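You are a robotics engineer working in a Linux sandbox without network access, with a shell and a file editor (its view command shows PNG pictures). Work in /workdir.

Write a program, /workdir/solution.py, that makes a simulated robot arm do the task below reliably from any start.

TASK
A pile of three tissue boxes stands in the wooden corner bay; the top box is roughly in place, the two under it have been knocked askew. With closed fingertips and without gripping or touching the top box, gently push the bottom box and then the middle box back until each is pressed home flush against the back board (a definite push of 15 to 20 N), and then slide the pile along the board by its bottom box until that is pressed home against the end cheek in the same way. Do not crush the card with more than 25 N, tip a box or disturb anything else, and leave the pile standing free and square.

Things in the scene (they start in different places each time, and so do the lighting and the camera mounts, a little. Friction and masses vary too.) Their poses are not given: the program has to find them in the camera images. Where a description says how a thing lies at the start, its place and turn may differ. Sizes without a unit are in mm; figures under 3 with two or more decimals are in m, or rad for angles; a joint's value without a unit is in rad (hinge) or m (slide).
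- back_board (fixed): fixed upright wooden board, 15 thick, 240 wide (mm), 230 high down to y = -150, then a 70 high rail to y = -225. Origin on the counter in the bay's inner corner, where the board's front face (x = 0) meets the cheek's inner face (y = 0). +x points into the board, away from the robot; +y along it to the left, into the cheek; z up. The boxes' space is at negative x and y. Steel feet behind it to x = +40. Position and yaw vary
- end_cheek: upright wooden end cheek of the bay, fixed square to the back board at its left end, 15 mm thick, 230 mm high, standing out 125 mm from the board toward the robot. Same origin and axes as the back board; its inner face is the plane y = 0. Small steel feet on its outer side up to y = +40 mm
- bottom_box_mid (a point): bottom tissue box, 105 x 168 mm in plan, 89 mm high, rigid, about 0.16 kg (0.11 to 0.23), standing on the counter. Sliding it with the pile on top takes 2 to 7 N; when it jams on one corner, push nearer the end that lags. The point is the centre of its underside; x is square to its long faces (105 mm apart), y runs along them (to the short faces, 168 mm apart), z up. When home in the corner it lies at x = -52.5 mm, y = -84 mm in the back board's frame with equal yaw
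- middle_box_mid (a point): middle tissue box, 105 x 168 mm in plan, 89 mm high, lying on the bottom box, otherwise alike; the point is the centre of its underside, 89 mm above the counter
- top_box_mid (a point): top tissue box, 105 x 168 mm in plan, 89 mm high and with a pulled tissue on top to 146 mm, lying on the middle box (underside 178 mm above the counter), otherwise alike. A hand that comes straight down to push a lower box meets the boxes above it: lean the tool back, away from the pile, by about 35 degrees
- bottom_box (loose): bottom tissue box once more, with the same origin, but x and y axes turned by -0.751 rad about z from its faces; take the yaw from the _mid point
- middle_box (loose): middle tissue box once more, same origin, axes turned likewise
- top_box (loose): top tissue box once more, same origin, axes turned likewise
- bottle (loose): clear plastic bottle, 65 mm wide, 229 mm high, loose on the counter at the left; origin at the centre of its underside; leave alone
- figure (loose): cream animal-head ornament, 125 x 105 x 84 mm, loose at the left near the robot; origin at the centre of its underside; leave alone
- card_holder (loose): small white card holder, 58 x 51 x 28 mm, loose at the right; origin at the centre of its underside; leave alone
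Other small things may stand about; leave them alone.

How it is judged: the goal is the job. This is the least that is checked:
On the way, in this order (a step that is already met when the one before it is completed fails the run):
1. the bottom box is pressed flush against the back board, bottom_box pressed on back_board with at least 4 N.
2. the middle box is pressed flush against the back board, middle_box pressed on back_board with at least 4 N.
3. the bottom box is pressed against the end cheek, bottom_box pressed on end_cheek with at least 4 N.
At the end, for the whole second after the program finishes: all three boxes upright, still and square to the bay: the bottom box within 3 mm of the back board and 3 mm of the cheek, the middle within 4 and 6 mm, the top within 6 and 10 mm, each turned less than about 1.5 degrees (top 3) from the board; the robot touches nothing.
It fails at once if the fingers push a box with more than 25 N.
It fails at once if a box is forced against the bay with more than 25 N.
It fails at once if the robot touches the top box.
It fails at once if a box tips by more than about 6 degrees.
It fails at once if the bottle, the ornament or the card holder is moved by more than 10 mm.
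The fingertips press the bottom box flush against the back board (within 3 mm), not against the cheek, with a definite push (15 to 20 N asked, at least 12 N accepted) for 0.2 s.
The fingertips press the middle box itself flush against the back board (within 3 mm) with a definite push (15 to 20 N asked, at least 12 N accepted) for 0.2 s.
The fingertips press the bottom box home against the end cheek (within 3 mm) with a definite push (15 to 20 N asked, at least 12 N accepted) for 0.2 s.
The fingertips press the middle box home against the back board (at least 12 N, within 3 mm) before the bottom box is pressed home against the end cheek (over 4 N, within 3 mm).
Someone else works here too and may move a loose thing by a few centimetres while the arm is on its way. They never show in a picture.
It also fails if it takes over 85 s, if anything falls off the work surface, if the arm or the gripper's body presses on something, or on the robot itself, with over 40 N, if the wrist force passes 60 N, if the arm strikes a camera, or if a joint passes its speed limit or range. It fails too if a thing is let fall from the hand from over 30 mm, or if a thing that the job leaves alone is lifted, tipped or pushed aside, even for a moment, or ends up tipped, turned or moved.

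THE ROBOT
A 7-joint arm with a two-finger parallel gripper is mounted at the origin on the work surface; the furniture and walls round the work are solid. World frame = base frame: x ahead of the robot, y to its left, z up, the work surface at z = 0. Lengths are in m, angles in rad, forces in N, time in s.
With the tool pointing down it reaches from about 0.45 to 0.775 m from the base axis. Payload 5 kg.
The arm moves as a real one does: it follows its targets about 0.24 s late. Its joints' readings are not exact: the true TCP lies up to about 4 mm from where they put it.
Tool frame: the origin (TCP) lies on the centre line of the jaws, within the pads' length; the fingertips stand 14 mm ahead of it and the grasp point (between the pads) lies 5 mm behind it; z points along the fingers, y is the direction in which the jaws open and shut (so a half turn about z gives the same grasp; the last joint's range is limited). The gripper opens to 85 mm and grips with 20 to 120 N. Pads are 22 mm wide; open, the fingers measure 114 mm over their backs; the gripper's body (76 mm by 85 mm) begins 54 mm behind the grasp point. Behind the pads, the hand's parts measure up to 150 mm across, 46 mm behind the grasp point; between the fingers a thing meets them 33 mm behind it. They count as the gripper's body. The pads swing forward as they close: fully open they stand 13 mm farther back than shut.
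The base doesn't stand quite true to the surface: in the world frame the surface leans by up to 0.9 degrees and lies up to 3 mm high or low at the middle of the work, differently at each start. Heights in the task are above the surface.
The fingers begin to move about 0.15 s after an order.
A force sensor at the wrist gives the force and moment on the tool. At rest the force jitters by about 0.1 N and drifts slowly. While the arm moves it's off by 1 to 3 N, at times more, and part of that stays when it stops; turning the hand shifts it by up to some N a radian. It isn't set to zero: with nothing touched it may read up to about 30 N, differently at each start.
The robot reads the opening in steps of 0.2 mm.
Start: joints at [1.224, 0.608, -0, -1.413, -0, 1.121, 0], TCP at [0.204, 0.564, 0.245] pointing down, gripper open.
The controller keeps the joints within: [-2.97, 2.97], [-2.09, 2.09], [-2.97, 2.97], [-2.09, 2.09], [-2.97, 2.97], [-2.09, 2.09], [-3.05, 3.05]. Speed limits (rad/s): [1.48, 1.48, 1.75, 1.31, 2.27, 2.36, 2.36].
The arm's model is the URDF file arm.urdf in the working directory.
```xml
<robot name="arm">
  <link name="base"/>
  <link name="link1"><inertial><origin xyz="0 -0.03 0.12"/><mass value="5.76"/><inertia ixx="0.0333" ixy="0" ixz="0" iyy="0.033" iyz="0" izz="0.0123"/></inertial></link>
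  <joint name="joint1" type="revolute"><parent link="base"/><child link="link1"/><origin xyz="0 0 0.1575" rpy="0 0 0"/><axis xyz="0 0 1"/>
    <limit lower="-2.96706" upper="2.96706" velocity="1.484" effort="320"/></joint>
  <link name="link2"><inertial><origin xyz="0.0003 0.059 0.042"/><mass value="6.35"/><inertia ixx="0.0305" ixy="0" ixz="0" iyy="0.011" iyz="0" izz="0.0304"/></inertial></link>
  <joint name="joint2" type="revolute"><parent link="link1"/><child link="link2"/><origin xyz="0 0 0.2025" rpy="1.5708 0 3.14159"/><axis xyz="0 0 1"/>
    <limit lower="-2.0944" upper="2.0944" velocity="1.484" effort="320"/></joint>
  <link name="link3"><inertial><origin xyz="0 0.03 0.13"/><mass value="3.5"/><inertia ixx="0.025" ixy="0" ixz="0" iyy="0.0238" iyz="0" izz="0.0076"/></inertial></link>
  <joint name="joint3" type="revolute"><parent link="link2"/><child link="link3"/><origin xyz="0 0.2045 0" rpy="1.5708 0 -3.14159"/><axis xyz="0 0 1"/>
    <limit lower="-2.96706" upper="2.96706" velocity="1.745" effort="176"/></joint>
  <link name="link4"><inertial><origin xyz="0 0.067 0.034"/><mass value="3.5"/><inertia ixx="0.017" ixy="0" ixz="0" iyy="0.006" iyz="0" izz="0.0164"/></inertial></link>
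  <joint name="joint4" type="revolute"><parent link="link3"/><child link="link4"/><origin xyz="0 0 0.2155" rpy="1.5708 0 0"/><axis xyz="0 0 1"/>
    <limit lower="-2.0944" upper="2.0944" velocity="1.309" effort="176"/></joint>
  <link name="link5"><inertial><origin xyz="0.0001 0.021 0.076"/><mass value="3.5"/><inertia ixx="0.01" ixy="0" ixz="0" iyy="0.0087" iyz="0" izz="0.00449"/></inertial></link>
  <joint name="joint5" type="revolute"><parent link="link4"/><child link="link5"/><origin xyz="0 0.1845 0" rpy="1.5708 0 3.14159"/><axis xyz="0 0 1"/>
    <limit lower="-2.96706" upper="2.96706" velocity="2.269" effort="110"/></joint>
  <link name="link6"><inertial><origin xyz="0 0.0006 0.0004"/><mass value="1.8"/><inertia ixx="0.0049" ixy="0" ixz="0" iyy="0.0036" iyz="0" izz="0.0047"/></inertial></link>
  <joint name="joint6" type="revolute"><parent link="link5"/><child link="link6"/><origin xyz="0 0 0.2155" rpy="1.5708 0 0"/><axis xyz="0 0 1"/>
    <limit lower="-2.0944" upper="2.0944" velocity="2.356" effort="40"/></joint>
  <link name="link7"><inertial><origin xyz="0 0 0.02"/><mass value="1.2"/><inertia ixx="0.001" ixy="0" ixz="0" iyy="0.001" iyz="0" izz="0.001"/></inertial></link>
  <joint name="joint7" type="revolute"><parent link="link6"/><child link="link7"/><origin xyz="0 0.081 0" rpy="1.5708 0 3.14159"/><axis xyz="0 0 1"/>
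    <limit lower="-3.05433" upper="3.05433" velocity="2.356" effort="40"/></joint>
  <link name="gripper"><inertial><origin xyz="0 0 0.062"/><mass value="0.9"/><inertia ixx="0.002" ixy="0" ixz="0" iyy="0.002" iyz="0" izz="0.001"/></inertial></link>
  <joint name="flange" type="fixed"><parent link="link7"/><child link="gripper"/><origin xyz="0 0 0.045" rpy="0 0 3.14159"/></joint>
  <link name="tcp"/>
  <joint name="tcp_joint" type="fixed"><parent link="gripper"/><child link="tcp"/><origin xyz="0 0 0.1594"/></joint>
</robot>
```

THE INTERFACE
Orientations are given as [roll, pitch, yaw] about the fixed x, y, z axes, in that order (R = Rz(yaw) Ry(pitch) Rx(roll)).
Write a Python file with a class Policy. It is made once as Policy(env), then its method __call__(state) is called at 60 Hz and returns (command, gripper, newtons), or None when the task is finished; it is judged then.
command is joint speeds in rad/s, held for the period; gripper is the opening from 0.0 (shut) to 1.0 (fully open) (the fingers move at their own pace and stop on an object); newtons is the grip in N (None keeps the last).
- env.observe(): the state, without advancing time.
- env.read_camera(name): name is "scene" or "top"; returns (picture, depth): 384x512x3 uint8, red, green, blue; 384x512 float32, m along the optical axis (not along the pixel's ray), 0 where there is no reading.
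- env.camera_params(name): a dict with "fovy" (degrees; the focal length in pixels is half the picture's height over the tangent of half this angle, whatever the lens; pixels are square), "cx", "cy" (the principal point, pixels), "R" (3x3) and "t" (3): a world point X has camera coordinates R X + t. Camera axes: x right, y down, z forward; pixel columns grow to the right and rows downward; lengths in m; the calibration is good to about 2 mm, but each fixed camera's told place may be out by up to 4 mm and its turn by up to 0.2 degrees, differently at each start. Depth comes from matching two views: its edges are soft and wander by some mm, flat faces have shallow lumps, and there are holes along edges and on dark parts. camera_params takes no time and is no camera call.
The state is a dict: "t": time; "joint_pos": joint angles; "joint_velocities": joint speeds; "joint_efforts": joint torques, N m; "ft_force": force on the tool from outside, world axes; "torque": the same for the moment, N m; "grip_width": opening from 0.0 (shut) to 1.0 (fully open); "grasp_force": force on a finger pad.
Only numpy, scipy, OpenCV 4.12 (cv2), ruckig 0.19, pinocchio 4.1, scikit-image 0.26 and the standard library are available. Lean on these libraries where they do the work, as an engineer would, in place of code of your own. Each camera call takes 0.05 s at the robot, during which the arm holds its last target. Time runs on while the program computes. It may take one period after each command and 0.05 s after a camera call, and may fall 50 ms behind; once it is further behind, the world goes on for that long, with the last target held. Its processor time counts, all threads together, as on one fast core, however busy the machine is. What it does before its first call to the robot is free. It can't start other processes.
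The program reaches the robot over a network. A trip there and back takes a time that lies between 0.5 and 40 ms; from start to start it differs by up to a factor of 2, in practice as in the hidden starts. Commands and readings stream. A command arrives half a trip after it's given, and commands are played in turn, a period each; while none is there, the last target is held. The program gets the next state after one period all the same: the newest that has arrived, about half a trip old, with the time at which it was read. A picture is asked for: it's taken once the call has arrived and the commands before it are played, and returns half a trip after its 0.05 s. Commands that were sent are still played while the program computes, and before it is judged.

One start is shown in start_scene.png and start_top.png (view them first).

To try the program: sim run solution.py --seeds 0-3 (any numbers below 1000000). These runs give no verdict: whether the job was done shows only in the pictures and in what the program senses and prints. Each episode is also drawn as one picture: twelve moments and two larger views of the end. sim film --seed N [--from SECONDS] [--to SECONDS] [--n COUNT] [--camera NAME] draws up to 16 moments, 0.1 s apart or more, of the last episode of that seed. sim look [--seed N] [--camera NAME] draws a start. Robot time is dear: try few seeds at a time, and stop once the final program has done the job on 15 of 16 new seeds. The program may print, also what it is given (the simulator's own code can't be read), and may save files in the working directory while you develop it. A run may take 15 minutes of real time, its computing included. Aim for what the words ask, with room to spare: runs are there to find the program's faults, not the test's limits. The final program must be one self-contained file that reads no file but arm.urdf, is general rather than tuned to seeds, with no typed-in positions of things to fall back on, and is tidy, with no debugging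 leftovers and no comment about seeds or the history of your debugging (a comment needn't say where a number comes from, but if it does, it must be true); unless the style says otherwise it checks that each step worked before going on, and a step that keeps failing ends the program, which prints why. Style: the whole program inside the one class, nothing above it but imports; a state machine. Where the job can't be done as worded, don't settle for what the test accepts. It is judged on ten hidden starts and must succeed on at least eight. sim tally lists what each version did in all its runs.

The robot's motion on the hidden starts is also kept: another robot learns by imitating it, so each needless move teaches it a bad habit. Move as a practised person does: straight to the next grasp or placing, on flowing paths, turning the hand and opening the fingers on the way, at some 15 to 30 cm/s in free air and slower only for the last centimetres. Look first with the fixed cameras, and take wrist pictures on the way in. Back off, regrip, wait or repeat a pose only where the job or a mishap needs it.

View /workdir/start_scene.png

View /workdir/start_top.png

```bash
cd /workdir; ls -la; sim --help; sim run --help; sim look --help; sim film --help; nproc; python3 -V; cat arm.urdf | head -50
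```

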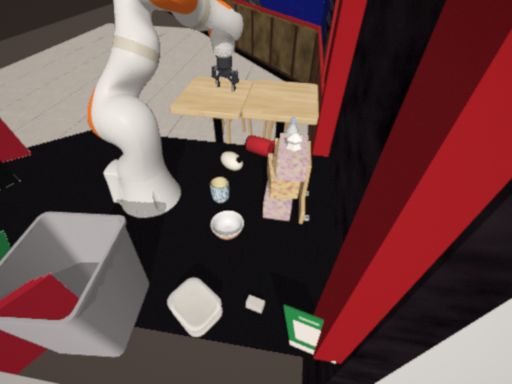

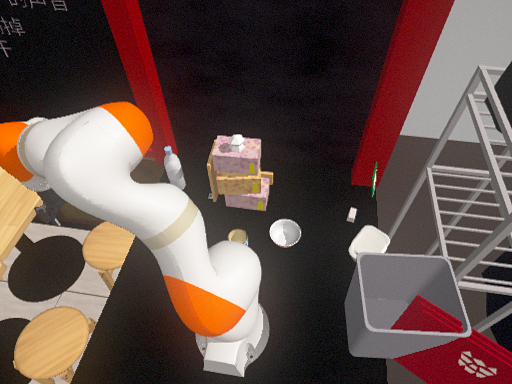

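```text
total 600
drwxr-xr-x  3 agent agent   4096 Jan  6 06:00 .
drwxr-xr-x 23 root  root    4096 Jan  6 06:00 ..
-rw-r--r--  1 agent agent   3293 Jan  1  1970 arm.urdf
drwxr-xr-x  2 agent agent   4096 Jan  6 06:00 pics
-rw-r--r--  1 agent agent 233105 Jan  1  1970 start_scene.png
-rw-r--r--  1 agent agent 363998 Jan  1  1970 start_top.png
usage: sim [-h] {run,look,film,tally} ...

positional arguments:
  {run,look,film,tally}

options:
  -h, --help            show this help message and exit
usage: sim run [-h] [--seeds SEEDS] [--film] program

positional arguments:
  program

options:
  -h, --help     show this help message and exit
  --seeds SEEDS
  --film
usage: sim look [-h] [--seed SEED] [--camera CAMERA]

options:
  -h, --help       show this help message and exit
  --seed SEED
  --camera CAMERA
usage: sim film [-h] [--seed SEED] [--from START] [--to STOP] [--n N]
                [--camera CAMERA]

options:
  -h, --help       show this help message and exit
  --seed SEED
  --from START
  --to STOP
  --n N
  --camera CAMERA
4
Python 3.13.15
<robot name="arm">
  <link name="base"/>
  <link name="link1"><inertial><origin xyz="0 -0.03 0.12"/><mass value="5.76"/><inertia ixx="0.0333" ixy="0" ixz="0" iyy="0.033" iyz="0" izz="0.0123"/></inertial></link>
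  <joint name="joint1" type="revolute"><parent link="base"/><child link="link1"/><origin xyz="0 0 0.1575" rpy="0 0 0"/><axis xyz="0 0 1"/>
    <limit lower="-2.96706" upper="2.96706" velocity="1.484" effort="320"/></joint>
  <link name="link2"><inertial><origin xyz="0.0003 0.059 0.042"/><mass value="6.35"/><inertia ixx="0.0305" ixy="0" ixz="0" iyy="0.011" iyz="0" izz="0.0304"/></inertial></link>
  <joint name="joint2" type="revolute"><parent link="link1"/><child link="link2"/><origin xyz="0 0 0.2025" rpy="1.5708 0 3.14159"/><axis xyz="0 0 1"/>
    <limit lower="-2.0944" upper="2.0944" velocity="1.484" effort="320"/></joint>
  <link name="link3"><inertial><origin xyz="0 0.03 0.13"/><mass value="3.5"/><inertia ixx="0.025" ixy="0" ixz="0" iyy="0.0238" iyz="0" izz="0.0076"/></inertial></link>
  <joint name="joint3" type="revolute"><parent link="link2"/><child link="link3"/><origin xyz="0 0.2045 0" rpy="1.5708 0 -3.14159"/><axis xyz="0 0 1"/>
    <limit lower="-2.96706" upper="2.96706" velocity="1.745" effort="176"/></joint>
  <link name="link4"><inertial><origin xyz="0 0.067 0.034"/><mass value="3.5"/><inertia ixx="0.017" ixy="0" ixz="0" iyy="0.006" iyz="0" izz="0.0164"/></inertial></link>
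  <joint name="joint4" type="revolute"><parent link="link3"/><child link="link4"/><origin xyz="0 0 0.2155" rpy="1.5708 0 0"/><axis xyz="0 0 1"/>
    <limit lower="-2.0944" upper="2.0944" velocity="1.309" effort="176"/></joint>
  <link name="link5"><inertial><origin xyz="0.0001 0.021 0.076"/><mass value="3.5"/><inertia ixx="0.01" ixy="0" ixz="0" iyy="0.0087" iyz="0" izz="0.00449"/></inertial></link>
  <joint name="joint5" type="revolute"><parent link="link4"/><child link="link5"/><origin xyz="0 0.1845 0" rpy="1.5708 0 3.14159"/><axis xyz="0 0 1"/>
    <limit lower="-2.96706" upper="2.96706" velocity="2.269" effort="110"/></joint>
  <link name="link6"><inertial><origin xyz="0 0.0006 0.0004"/><mass value="1.8"/><inertia ixx="0.0049" ixy="0" ixz="0" iyy="0.0036" iyz="0" izz="0.0047"/></inertial></link>
  <joint name="joint6" type="revolute"><parent link="link5"/><child link="link6"/><origin xyz="0 0 0.2155" rpy="1.5708 0 0"/><axis xyz="0 0 1"/>
    <limit lower="-2.0944" upper="2.0944" velocity="2.356" effort="40"/></joint>
  <link name="link7"><inertial><origin xyz="0 0 0.02"/><mass value="1.2"/><inertia ixx="0.001" ixy="0" ixz="0" iyy="0.001" iyz="0" izz="0.001"/></inertial></link>
  <joint name="joint7" type="revolute"><parent link="link6"/><child link="link7"/><origin xyz="0 0.081 0" rpy="1.5708 0 3.14159"/><axis xyz="0 0 1"/>
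    <limit lower="-3.05433" upper="3.05433" velocity="2.356" effort="40"/></joint>
  <link name="gripper"><inertial><origin xyz="0 0 0.062"/><mass value="0.9"/><inertia ixx="0.002" ixy="0" ixz="0" iyy="0.002" iyz="0" izz="0.001"/></inertial></link>
  <joint name="flange" type="fixed"><parent link="link7"/><child link="gripper"/><origin xyz="0 0 0.045" rpy="0 0 3.14159"/></joint>
  <link name="tcp"/>
  <joint name="tcp_joint" type="fixed"><parent link="gripper"/><child link="tcp"/><origin xyz="0 0 0.1594"/></joint>
</robot>
```

```bash
cd /workdir; mkdir -p dev/data; cat > dev/grab.py <<'E'
import numpy as np, pickle, time, os
class Policy:
    def __init__(s, env):
        d={}
        d['state']=env.observe()
        for c in ('scene','top'):
            d[c]=[env.read_camera(c) for _ in range(3)]
            d[c+'_p']=env.camera_params(c)
        n=len(os.listdir('/workdir/dev/data'))
        pickle.dump(d,open(f'/workdir/dev/data/g{n}.pkl','wb'))
        print(n,d['state'],d['scene_p'],d['top_p'])
    def __call__(s,st): return None
E
for i in 0 1 2 3 4 5 6 7; do sim run dev/grab.py --seeds $i | tail -n 25 | head -c 2500; done; ls pics dev/data
```

```text
seed 0: ran (1.72 s)
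  peaks (forces smoothed over 0.04 s; joint_speed as a share of its limit): {'wrist_N': 0.02, 'joint_speed': 0.0}
  printed:
    0 {'t': 0.0, 'joint_pos': array([ 1.22398569e+00,  6.07792184e-01,  2.73342586e-05, -1.41319427e+00,
           -1.01410026e-07,  1.12056043e+00,  2.70659983e-05]), 'joint_velocities': array([-0.00216832, -0.00110598, -0.00170514,  0.00016886,  0.0010375 ,
            0.00400736,  0.00026745]), 'joint_efforts': array([-2.14735075e-01, -5.83843912e+01, -5.55316945e-01,  2.38527212e+01,
           -6.52090700e-01,  2.38511495e-03,  2.00850866e-02]), 'ft_force': array([  6.87513922,  13.35556096, -22.37959303]), 'torque': array([ 0.32061765, -0.4078248 , -0.14636318]), 'grasp_force': 0.0, 'grip_width': 0.9995316159250585} {'fovy': 72.35642378285084, 'cx': 256.9106246515166, 'cy': 189.8565717592642, 'R': array([[ 0.98812455,  0.15234274, -0.02003915],
           [ 0.09268631, -0.69497408, -0.71303595],
           [-0.12255255,  0.70271097, -0.70084104]]), 't': array([-0.43667991,  0.01936759,  1.14994182])} {'fovy': 57.78307397255239, 'cx': 261.59893419353983, 'cy': 194.22327433279764, 'R': array([[ 0.15240908, -0.98830771, -0.0043985 ],
           [-0.77241477, -0.11633697, -0.62437259],
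           [ 0.61656053,  0.09855752, -0.78111428]]), 't': array([-0.08979468,  0.44860892,  1.12109368])}
1 run
seed 1: ran (1.79 s)
  peaks (forces smoothed over 0.04 s; joint_speed as a share of its limit): {'wrist_N': 0.03, 'joint_speed': 0.0}
  printed:
    1 {'t': 0.0, 'joint_pos': array([ 1.22400299e+00,  6.07808125e-01,  3.24496614e-06, -1.41321143e+00,
            4.83433316e-06,  1.12060645e+00, -7.23381283e-06]), 'joint_velocities': array([-0.00169334, -0.00012778,  0.00221795,  0.00150879,  0.00114045,
            0.00192943,  0.00095268]), 'joint_efforts': array([-6.97445449e-01, -5.79118315e+01, -7.68067479e-01,  2.40590472e+01,
           -6.57443160e-01, -2.46136866e-02,  1.97177837e-02]), 'ft_force': array([  2.02796907, -12.6313275 ,  -5.76815783]), 'torque': array([-0.13757225,  0.04153262, -0.15200419]), 'grasp_force': 0.0, 'grip_width': 0.9995316159250585} {'fovy': 72.35642378285084, 'cx': 256.9106246515166, 'cy': 189.8565717592642, 'R': array([[ 0.99053451,  0.13666547, -0.01280389],
           [ 0.0882175 , -0.70529036, -0.70340826],
           [-0.10516208,  0.69562062, -0.71067073]]), 't': array([-0.48372519,  0.02685639,  1.13261945])} {'fovy': 57.78307397255239, 'cx': 261.59893419353983, 'cy': 194.22327433279764, 'R': array([[ 0.12598123, -0.99192358, -0.01470823],
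           [-0.7971541 , -0.09239681, -0.5966642 ],
           [ 0.5904863 ,  0.08689322, -0.80235622]]), 't': array([-0.08998448,  0.42778961,  1.12970337])}
1 run
seed 2: ran (1.76 s)
  peaks (forces smoothed over 0.04 s; joint_speed as a share of its limit): {'wrist_N': 0.02, 'joint_speed': 0.0}
  printed:
    2 {'t': 0.0, 'joint_pos': array([ 1.22402643e+00,  6.07808629e-01,  1.42923697e-05, -1.41319574e+00,
           -1.40273339e-05,  1.12062042e+00,  4.33260860e-06]), 'joint_velocities': array([ 0.0011946 ,  0.00057976,  0.0014774 , -0.00177586,  0.00108406,
            0.00035827,  0.00028945]), 'joint_efforts': array([-9.62103352e-02, -5.84825329e+01, -5.22698626e-01,  2.38099150e+01,
           -6.40178846e-01,  1.18461760e-02, -3.48890730e-03]), 'ft_force': array([ -0.51277094,  -4.89629489, -19.17870474]), 'torque': array([ 0.17004833,  0.26310969, -0.07272926]), 'grasp_force': 0.0, 'grip_width': 0.9995316159250585} {'fovy': 72.35642378285084, 'cx': 256.9106246515166, 'cy': 189.8565717592642, 'R': array([[ 0.98710238,  0.15975553,  0.01034731],
           [ 0.1206629 , -0.69996355, -0.70391157],
           [-0.10521103,  0.69608132, -0.71021225]]), 't': array([-0.44850044, -0.00510593,  1.14904235])} {'fovy': 57.78307397255239, 'cx': 261.59893419353983, 'cy': 194.22327433279764, 'R': array([[ 0.13149151, -0.99090123, -0.02871836],
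           [-0.78282902, -0.08602   , -0.61626235],
           [ 0.60818476,  0.10351483, -0.78701714]]), 't': array([-0.08671242,  0.43635065,  1.15202929])}
1 run
seed 3: ran (1.72 s)
  peaks (forces smoothed over 0.04 s; joint_speed as a share of its limit): {'wrist_N': 0.03, 'joint_speed': 0.0}
  printed:
    3 {'t': 0.0, 'joint_pos': array([ 1.22400958e+00,  6.07805556e-01, -2.99233647e-06, -1.41319785e+00,
            2.81283258e-05,  1.12059736e+00,  9.66262068e-06]), 'joint_velocities': array([ 3.69805360e-04,  1.38415827e-03, -4.40973160e-04, -6.37388714e-04,
            1.67409017e-04, -1.38528146e-03,  7.97342931e-05]), 'joint_efforts': array([ 7.17566918e-01, -5.84160273e+01, -1.32607671e-01,  2.38110310e+01,
           -6.07841100e-01,  2.03187725e-02,  2.43274917e-02]), 'ft_force': array([ 6.27321677, -0.07949129,  0.47984311]), 'torque': array([ 0.00057596, -0.08444458, -0.04849774]), 'grasp_force': 0.0, 'grip_width': 0.9995316159250585} {'fovy': 72.35642378285084, 'cx': 256.9106246515166, 'cy': 189.8565717592642, 'R': array([[ 0.9834454 ,  0.17815579,  0.03310077],
           [ 0.14863634, -0.68863119, -0.70971426],
           [-0.10364548,  0.7028852 , -0.7037116 ]]), 't': array([-0.45349724,  0.00908297,  1.14186542])} {'fovy': 57.78307397255239, 'cx': 261.59893419353983, 'cy': 194.22327433279764, 'R': array([[ 0.15638044, -0.98766484, -0.00795807],
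           [-0.77387404, -0.1175157 , -0.62234157],
           [ 0.61372969,  0.10348059, -0.78270533]]), 't': array([-0.09562206,  0.43341436,  1.1353203 ])}
1 run
seed 4: ran (1.87 s, 0.07 s of it while the program computed)
  peaks (forces smoothed over 0.04 s; joint_speed as a share of its limit): {'wrist_N': 0.03, 'joint_speed': 0.0}
  printed:
    4 {'t': 0.0, 'joint_pos': array([ 1.22400710e+00,  6.07808807e-01,  9.54352942e-06, -1.41318388e+00,
            8.42868005e-06,  1.12059630e+00, -2.78317384e-05]), 'joint_velocities': array([-6.45698268e-04, -8.12709004e-04, -1.01403513e-03,  3.40592076e-04,
            8.63158874e-04, -6.57200669e-04, -9.69875474e-05]), 'joint_efforts': array([-4.59984387e-01, -5.79346747e+01, -6.85506235e-01,  2.40440986e+01,
           -6.71567499e-01, -4.00957906e-03, -8.80483035e-03]), 'ft_force': array([-15.55108036,  -1.25129484,  -4.73234438]), 'torque': array([ 0.02061899,  0.48409162, -0.16608036]), 'grasp_force': 0.0, 'grip_width': 0.9995316159250585} {'fovy': 72.35642378285084, 'cx': 256.9106246515166, 'cy': 189.8565717592642, 'R': array([[ 0.9870035 ,  0.16055477, -0.00680153],
           [ 0.1131467 , -0.72437355, -0.6800594 ],
           [-0.11411363,  0.67045144, -0.73312547]]), 't': array([-4.63903386e-01,  2.64406166e-04,  1.15297601e+00])} {'fovy': 57.78307397255239, 'cx': 261.59893419353983, 'cy': 194.22327433279764, 'R': array([[ 0.1121013 , -0.99356607, -0.01611722],
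           [-0.78428796, -0.07850611, -0.61540977],
           [ 0.61018496,  0.08162877, -0.78804255]]), 't': array([-0.09212839,  0.45253473,  1.1183155 ])}
1 run
seed 5: ran (1.77 s)
  peaks (forces smoothed over 0.04 s; joint_speed as a share of its limit): {'wrist_N': 0.04, 'joint_speed': 0.0}
  printed:
    5 {'t': 0.0, 'joint_pos': array([ 1.22401071e+00,  6.07790459e-01,  5.07931332e-06, -1.41322419e+00,
            1.17466470e-05,  1.12057437e+00, -3.30293413e-05]), 'joint_velocities': array([-0.00090557, -0.00180982,  0.00048186,  0.0004502 ,  0.00098958,
           -0.00204148, -0.00117498]), 'joint_efforts': array([-2.86732130e-01, -5.85521324e+01, -5.99470062e-01,  2.37606177e+01,
           -6.63144613e-01,  1.01615751e-02,  2.88504114e-02]), 'ft_force': array([  3.11506867, -15.73023351,  -3.05445227]), 'torque': array([-0.93901021, -0.30983764,  0.6494833 ]), 'grasp_force': 0.0, 'grip_width': 0.9995316159250585} {'fovy': 72.35642378285084, 'cx': 256.9106246515166, 'cy': 189.8565717592642, 'R': array([[ 0.99294117,  0.11821405, -0.00965729],
           [ 0.07514221, -0.68997152, -0.71992565],
           [-0.09176859,  0.71411815, -0.693984  ]]), 't': array([-0.48134339,  0.05075783,  1.11645608])} {'fovy': 57.78307397255239, 'cx': 261.59893419353983, 'cy': 194.22327433279764, 'R': array([[ 0.12928728, -0.99133338, -0.0233009 ],
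           [-0.77530022, -0.08640701, -0.62565437],
           [ 0.6182187 ,  0.09895435, -0.77975231]]), 't': array([-0.09048631,  0.44718911,  1.15101329])}
1 run
seed 6: ran (1.77 s)
  peaks (forces smoothed over 0.04 s; joint_speed as a share of its limit): {'wrist_N': 0.03, 'joint_speed': 0.0}
  printed:
    6 {'t': 0.0, 'joint_pos': array([ 1.22398426e+00,  6.07787616e-01,  4.38097807e-06, -1.41320517e+00,
           -1.97404180e-05,  1.12061746e+00, -3.13663702e-06]), 'joint_velocities': array([ 7.21023009e-05, -1.08412312e-03, -7.24095058e-04,  7.51962357e-04,
            2.97383185e-04, -2.90319907e-04,  2.37541072e-04]), 'joint_efforts': array([-6.46322255e-01, -5.80474293e+01, -7.67730812e-01,  2.39828624e+01,
           -6.92944540e-01, -9.77824424e-03,  4.58063110e-03]), 'ft_force': array([-7.03002727, 17.72799258,  1.98514986]), 'torque': array([0.46877025, 0.17237784, 0.12121283]), 'grasp_force': 0.0, 'grip_width': 0.9995316159250585} {'fovy': 72.35642378285084, 'cx': 256.9106246515166, 'cy': 189.8565717592642, 'R': array([[ 0.98891838,  0.1464937 , -0.02408397],
           [ 0.08824091, -0.71046102, -0.69818241],
           [-0.11939004,  0.68832023, -0.7155147 ]]), 't': array([-0.46768574,  0.03780219,  1.15159906])} {'fovy': 57.78307397255239, 'cx': 261.59893419353983, 'cy': 194.22327433279764, 'R': array([[ 0.18325537, -0.98301385,  0.01006209],
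           [-0.78574572, -0.15261596, -0.59942642],
           [ 0.59078011,  0.10194186, -0.80036662]]), 't': array([-0.12025719,  0.42458655,  1.16430693])}
1 run
seed 7: ran (1.77 s)
  peaks (forces smoothed over 0.04 s; joint_speed as a share of its limit): {'wrist_N': 0.05, 'joint_speed': 0.0}
  printed:
    7 {'t': 0.0, 'joint_pos': array([ 1.22399055e+00,  6.07809448e-01,  6.84346051e-07, -1.41323079e+00,
            8.68175882e-06,  1.12058013e+00, -4.01456091e-06]), 'joint_velocities': array([ 7.33121352e-05,  1.53676939e-04,  1.39248346e-03, -1.54575262e-03,
            8.79947648e-04,  6.38814528e-04, -1.05438237e-03]), 'joint_efforts': array([ 1.54277674e-01, -5.86086761e+01, -4.40478091e-01,  2.37891853e+01,
           -6.42668702e-01, -4.12013298e-03,  2.17280029e-02]), 'ft_force': array([  3.71693703, -12.45905299,   1.39644468]), 'torque': array([-0.27128297, -0.07611855,  0.01687598]), 'grasp_force': 0.0, 'grip_width': 0.9995316159250585} {'fovy': 72.35642378285084, 'cx': 256.9106246515166, 'cy': 189.8565717592642, 'R': array([[ 0.9942328 ,  0.10722769, -0.00183108],
           [ 0.07314647, -0.69051458, -0.71961046],
           [-0.07842656,  0.71532639, -0.69437557]]), 't': array([-0.46881379,  0.03822608,  1.12229145])} {'fovy': 57.78307397255239, 'cx': 261.59893419353983, 'cy': 194.22327433279764, 'R': array([[ 0.0993644 , -0.99477313, -0.02351902],
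           [-0.78124131, -0.06335326, -0.62100594],
           [ 0.61627001,  0.08007991, -0.78345292]]), 't': array([-0.091843  ,  0.43702972,  1.11289838])}
1 run
dev/data:
g0.pkl
g1.pkl
g2.pkl
g3.pkl
g4.pkl
g5.pkl
g6.pkl
g7.pkl

pics:
```

```bash
cd /workdir/dev; python3 -c "import matplotlib; print(matplotlib.__version__)"; cat > v.py <<'E'
import numpy as np,pickle,cv2
def load(n): return pickle.load(open(f'/workdir/dev/data/g{n}.pkl','rb'))
def cloud(dep,p):
    f=192/np.tan(np.radians(p['fovy'])/2)
    v,u=np.mgrid[:384,:512]
    X=np.stack([(u-p['cx'])/f*dep,(v-p['cy'])/f*dep,dep],-1)
    return (X-p['t'])@p['R']
if __name__=='__main__':
  for cam,(u0,v0) in (('scene',(200,100)),('top',(165,115))):
    T=[]
    for n in range(8):
        d=load(n); im,dep=d[cam][0]
        T.append(cv2.resize(im[v0:v0+150,u0:u0+150,::-1],None,fx=3,fy=3,interpolation=cv2.INTER_CUBIC))
    cv2.imwrite(f'{cam}_all.png',np.vstack([np.hstack(T[:4]),np.hstack(T[4:])]))
  d=load(0);T=[]
  for cam,(u0,v0) in (('scene',(200,100)),('top',(165,115))):
    r=[]
    im,dep=d[cam][0]
    r.append(im[v0:v0+150,u0:u0+150,::-1])
    for k in (0,1):
        dep=d[cam][k][1]; z=cloud(dep,d[cam+'_p'])[...,2]
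        c=cv2.applyColorMap(np.clip((z+.02)/.35*255,0,255).astype('u1'),cv2.COLORMAP_TURBO); c[dep==0]=0
        r.append(c[v0:v0+150,u0:u0+150])
    T.append(cv2.resize(np.hstack(r),None,fx=4,fy=4,interpolation=cv2.INTER_NEAREST))
    a,b=d[cam][0][1],d[cam][1][1]; m=(a>0)&(b>0); print(np.percentile(abs(a-b)[m],[50,90]))
  cv2.imwrite('dep.png',np.vstack(T))
E
python3 v.py
```

View /workdir/dev/scene_all.png

View /workdir/dev/top_all.png

View /workdir/dev/dep.png

```text
[0.00191115 0.00826193]
[0.00312841 0.01116824]
Traceback (most recent call last):
  File "<string>", line 1, in <module>
    import matplotlib; print(matplotlib.__version__)
    ^^^^^^^^^^^^^^^^^
ModuleNotFoundError: No module named 'matplotlib'
```

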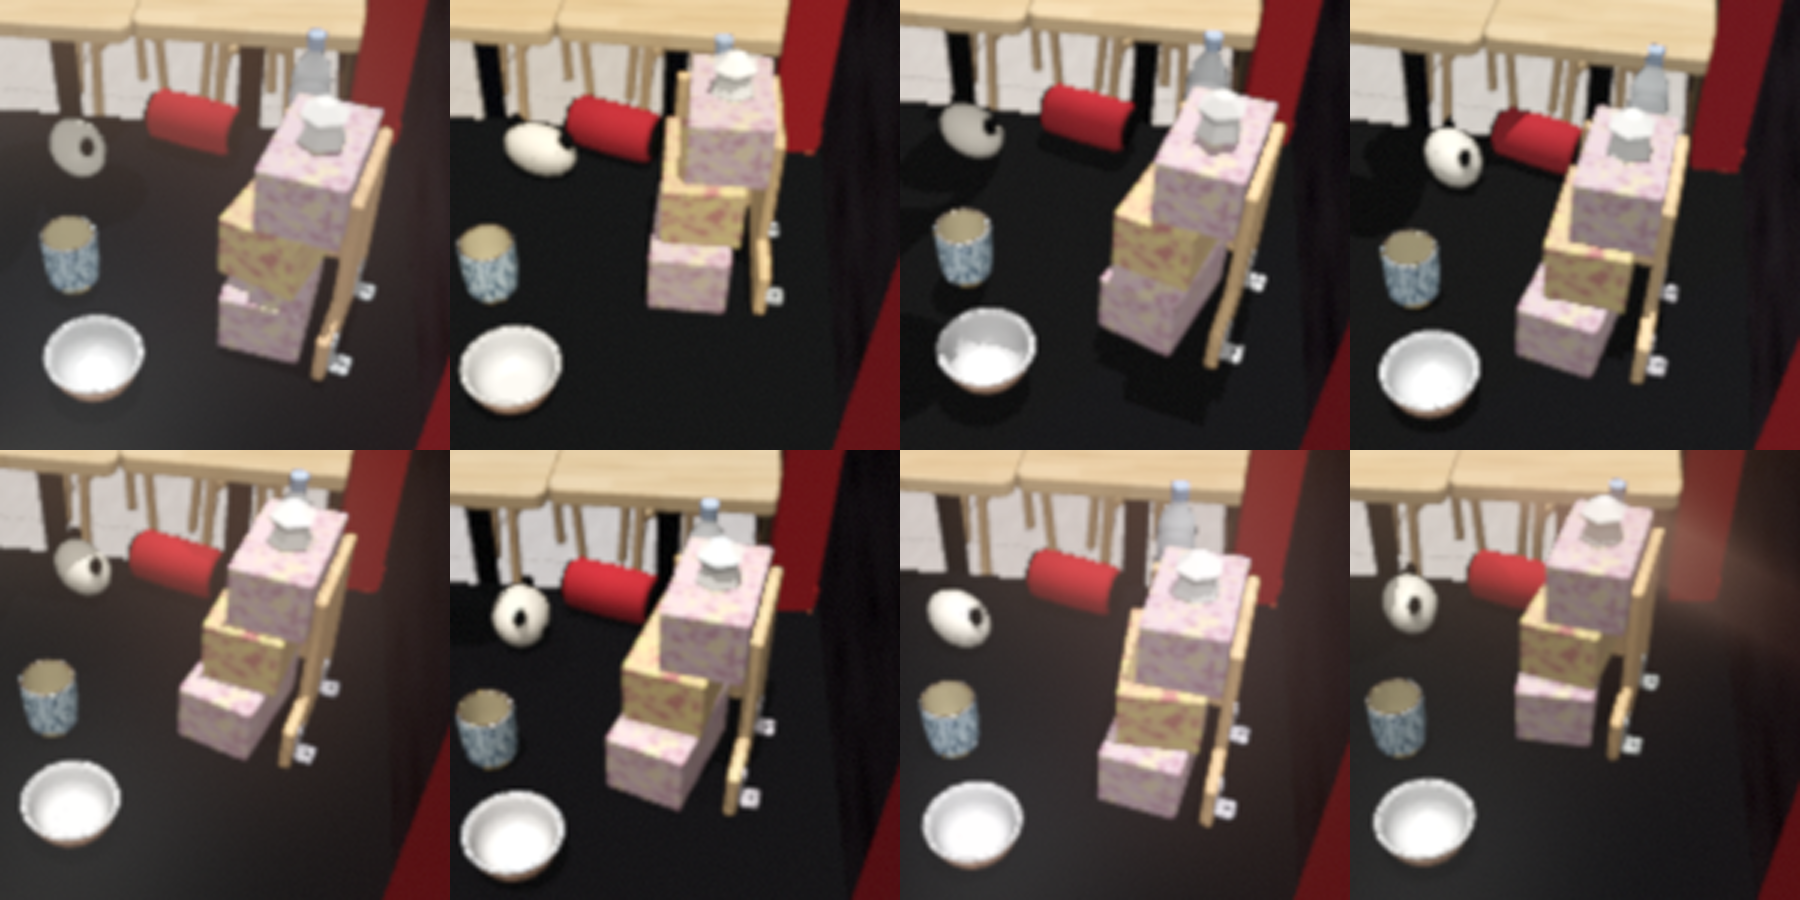

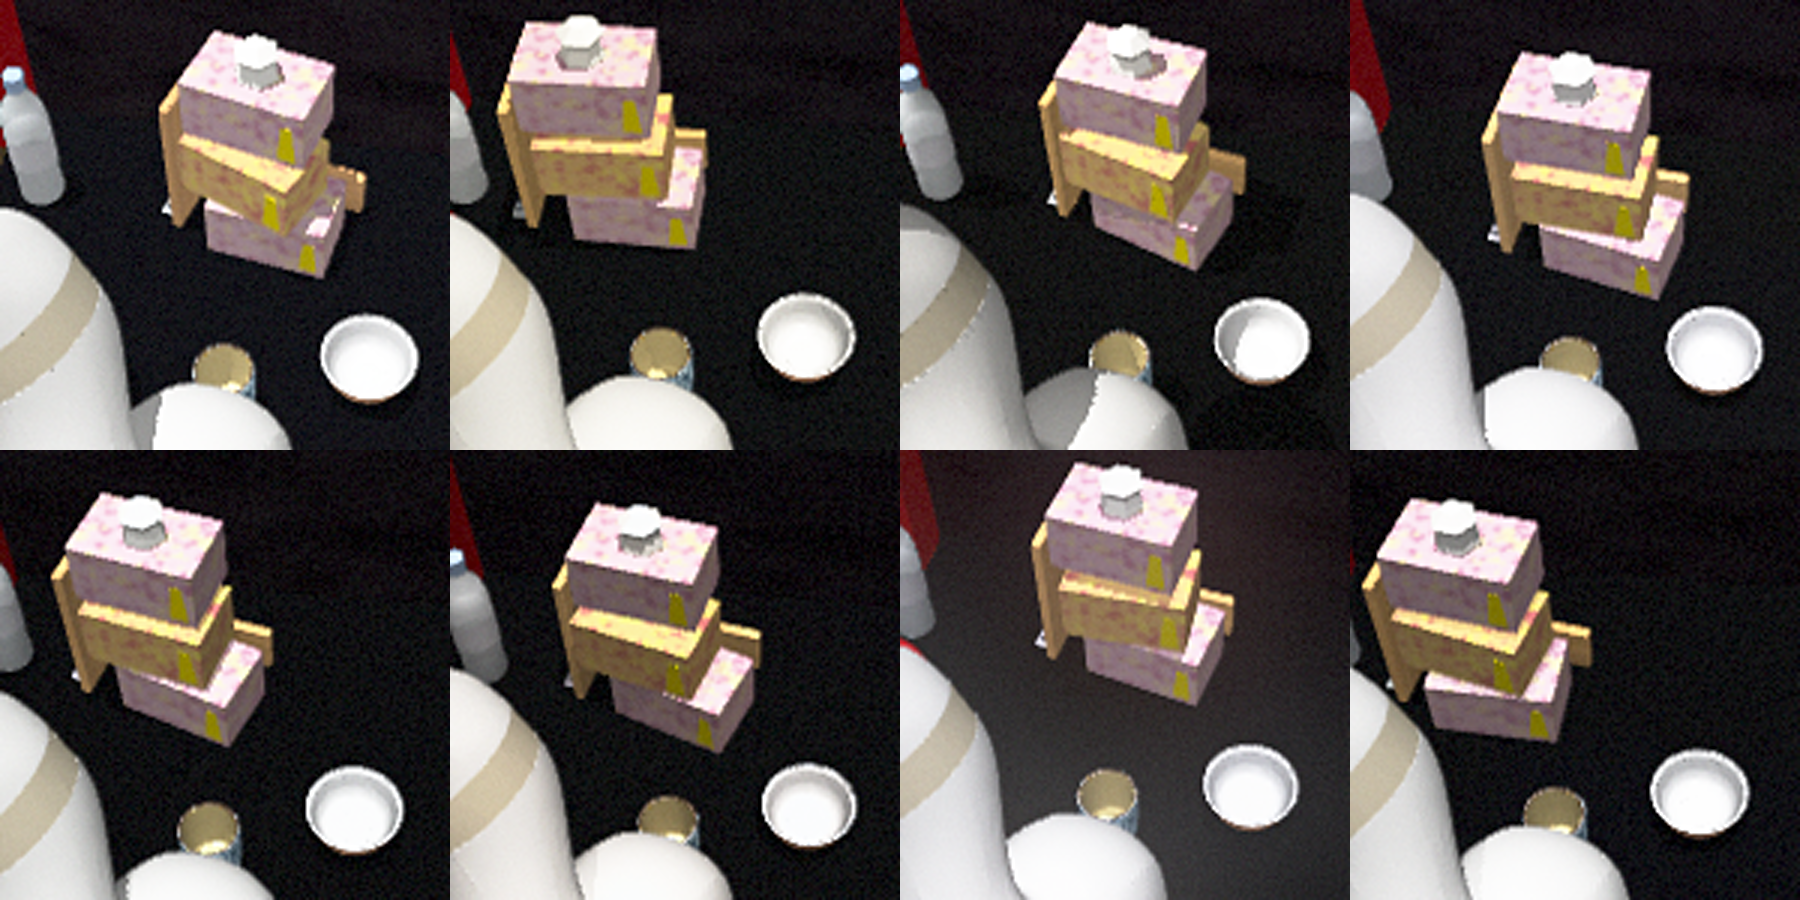

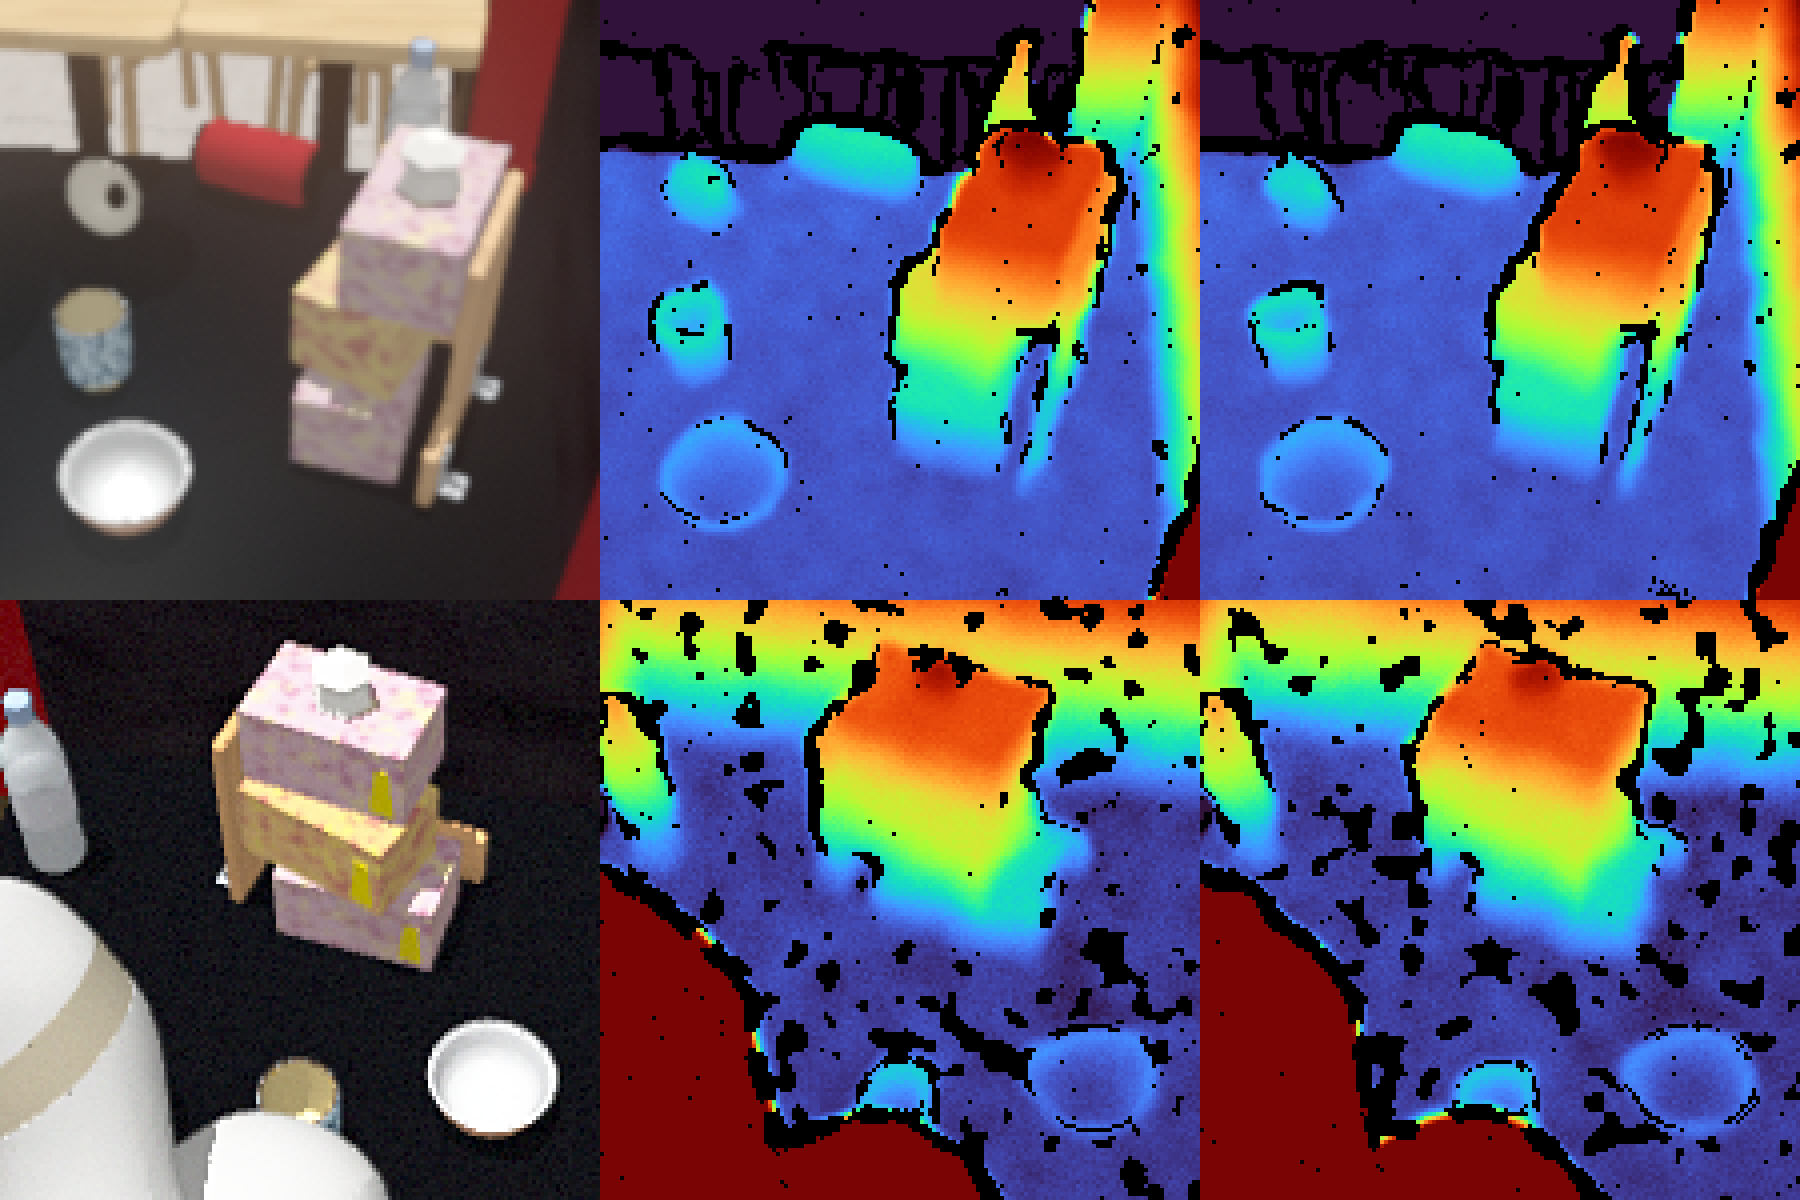

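```bash
cd /workdir/dev; cat > v2.py <<'E'
from v import *
rows=[]
for n in range(4):
    d=load(n); r=[]
    for lo,hi in ((.02,.065),(.11,.16),(.195,.24),(.255,.3)):
        img=np.full((440,440,3),255,'u1')
        for g in np.arange(0,440,50): img[g]=220; img[:,g]=220
        for cam,col in (('scene',(0,0,255)),('top',(255,0,0))):
            for im,dep in d[cam]:
                P=cloud(dep,d[cam+'_p'])[dep>0]
                P=P[(P[:,2]>lo)&(P[:,2]<hi)]
                u=((.25-P[:,1])*1000).astype(int);v=((.8-P[:,0])*1000).astype(int)
                m=(u>=0)&(u<440)&(v>=0)&(v<440); img[v[m],u[m]]=col
        r.append(img)
    rows.append(np.hstack(r))
cv2.imwrite('lay.png',np.vstack(rows))
d=load(0)
img=np.zeros((900,900,3),'u1')
for cam in ('scene','top'):
  for im,dep in d[cam]:
    P=cloud(dep,d[cam+'_p'])[dep>0]; P=P[(P[:,2]>-.03)&(P[:,2]<.5)]; P=P[np.argsort(P[:,2])]
    u=((.9-P[:,1])*500).astype(int);v=((1.2-P[:,0])*500).astype(int)
    c=cv2.applyColorMap(np.clip((P[:,2]+.02)/.35*255,0,255).astype('u1')[:,None],cv2.COLORMAP_TURBO)[:,0]
    m=(u>=0)&(u<900)&(v>=0)&(v<900); img[v[m],u[m]]=c[m]
img[::100]=128;img[:,50::100]=128
cv2.imwrite('plan.png',img)
for n in range(8):
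  d=load(n)
  for cam in ('scene','top'):
    dep=np.median([x[1] for x in d[cam]],0);P=cloud(dep,d[cam+'_p'])[dep>0]
    P=P[(abs(P[:,2])<.025)&(abs(P[:,0]-.5)<.25)&(abs(P[:,1])<.3)]
    for k in range(5):
        A=np.c_[P[:,0]-.6,P[:,1],np.ones(len(P))];c=np.linalg.lstsq(A,P[:,2],rcond=None)[0];r=P[:,2]-A@c;P=P[abs(r)<2.5*r.std()]
    print(n,cam,np.round(c*1000,1),round(r.std()*1000,2),np.round(-d[cam+'_p']['R'].T@d[cam+'_p']['t'],2))
E
python3 v2.py
```

View /workdir/dev/lay.png

View /workdir/dev/plan.png

```text
0 scene [-2.3 12.4 13.2] 1.9 [ 0.57 -0.73  0.81]
0 top [ 0.6 11.8  1.5] 3.49 [-0.33 -0.15  1.16]
1 scene [-10.7   3.6  -2. ] 2.2 [ 0.6  -0.7   0.82]
1 top [-16.    0.6 -12.5] 3.74 [-0.31 -0.15  1.16]
2 scene [ 2.6 16.9  0.7] 2.2 [ 0.56 -0.73  0.82]
2 top [ 1.5 13.4  3.8] 3.45 [-0.35 -0.17  1.17]
3 scene [17.4  5.2 -1.9] 2.2 [ 0.56 -0.72  0.83]
3 top [14.8  3.4  9.5] 3.3 [-0.35 -0.16  1.16]
4 scene [-10.3  -3.4   8.8] 1.97 [ 0.59 -0.7   0.84]
4 top [-7.2 -0.4 -6.5] 3.43 [-0.32 -0.15  1.16]
5 scene [ 0.  14.2 -3.5] 2.17 [ 0.58 -0.71  0.81]
5 top [-8.6 11.9 -6.4] 3.71 [-0.35 -0.16  1.18]
6 scene [-10.6   3.   -1. ] 2.07 [ 0.6  -0.7   0.84]
6 top [-7.6  4.5  3.2] 3.22 [-0.33 -0.17  1.19]
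7 scene [ 5.1 16.5  7.9] 2.1 [ 0.55 -0.73  0.81]
7 top [ 8.6 15.7  5.5] 3.4 [-0.34 -0.15  1.14]
```

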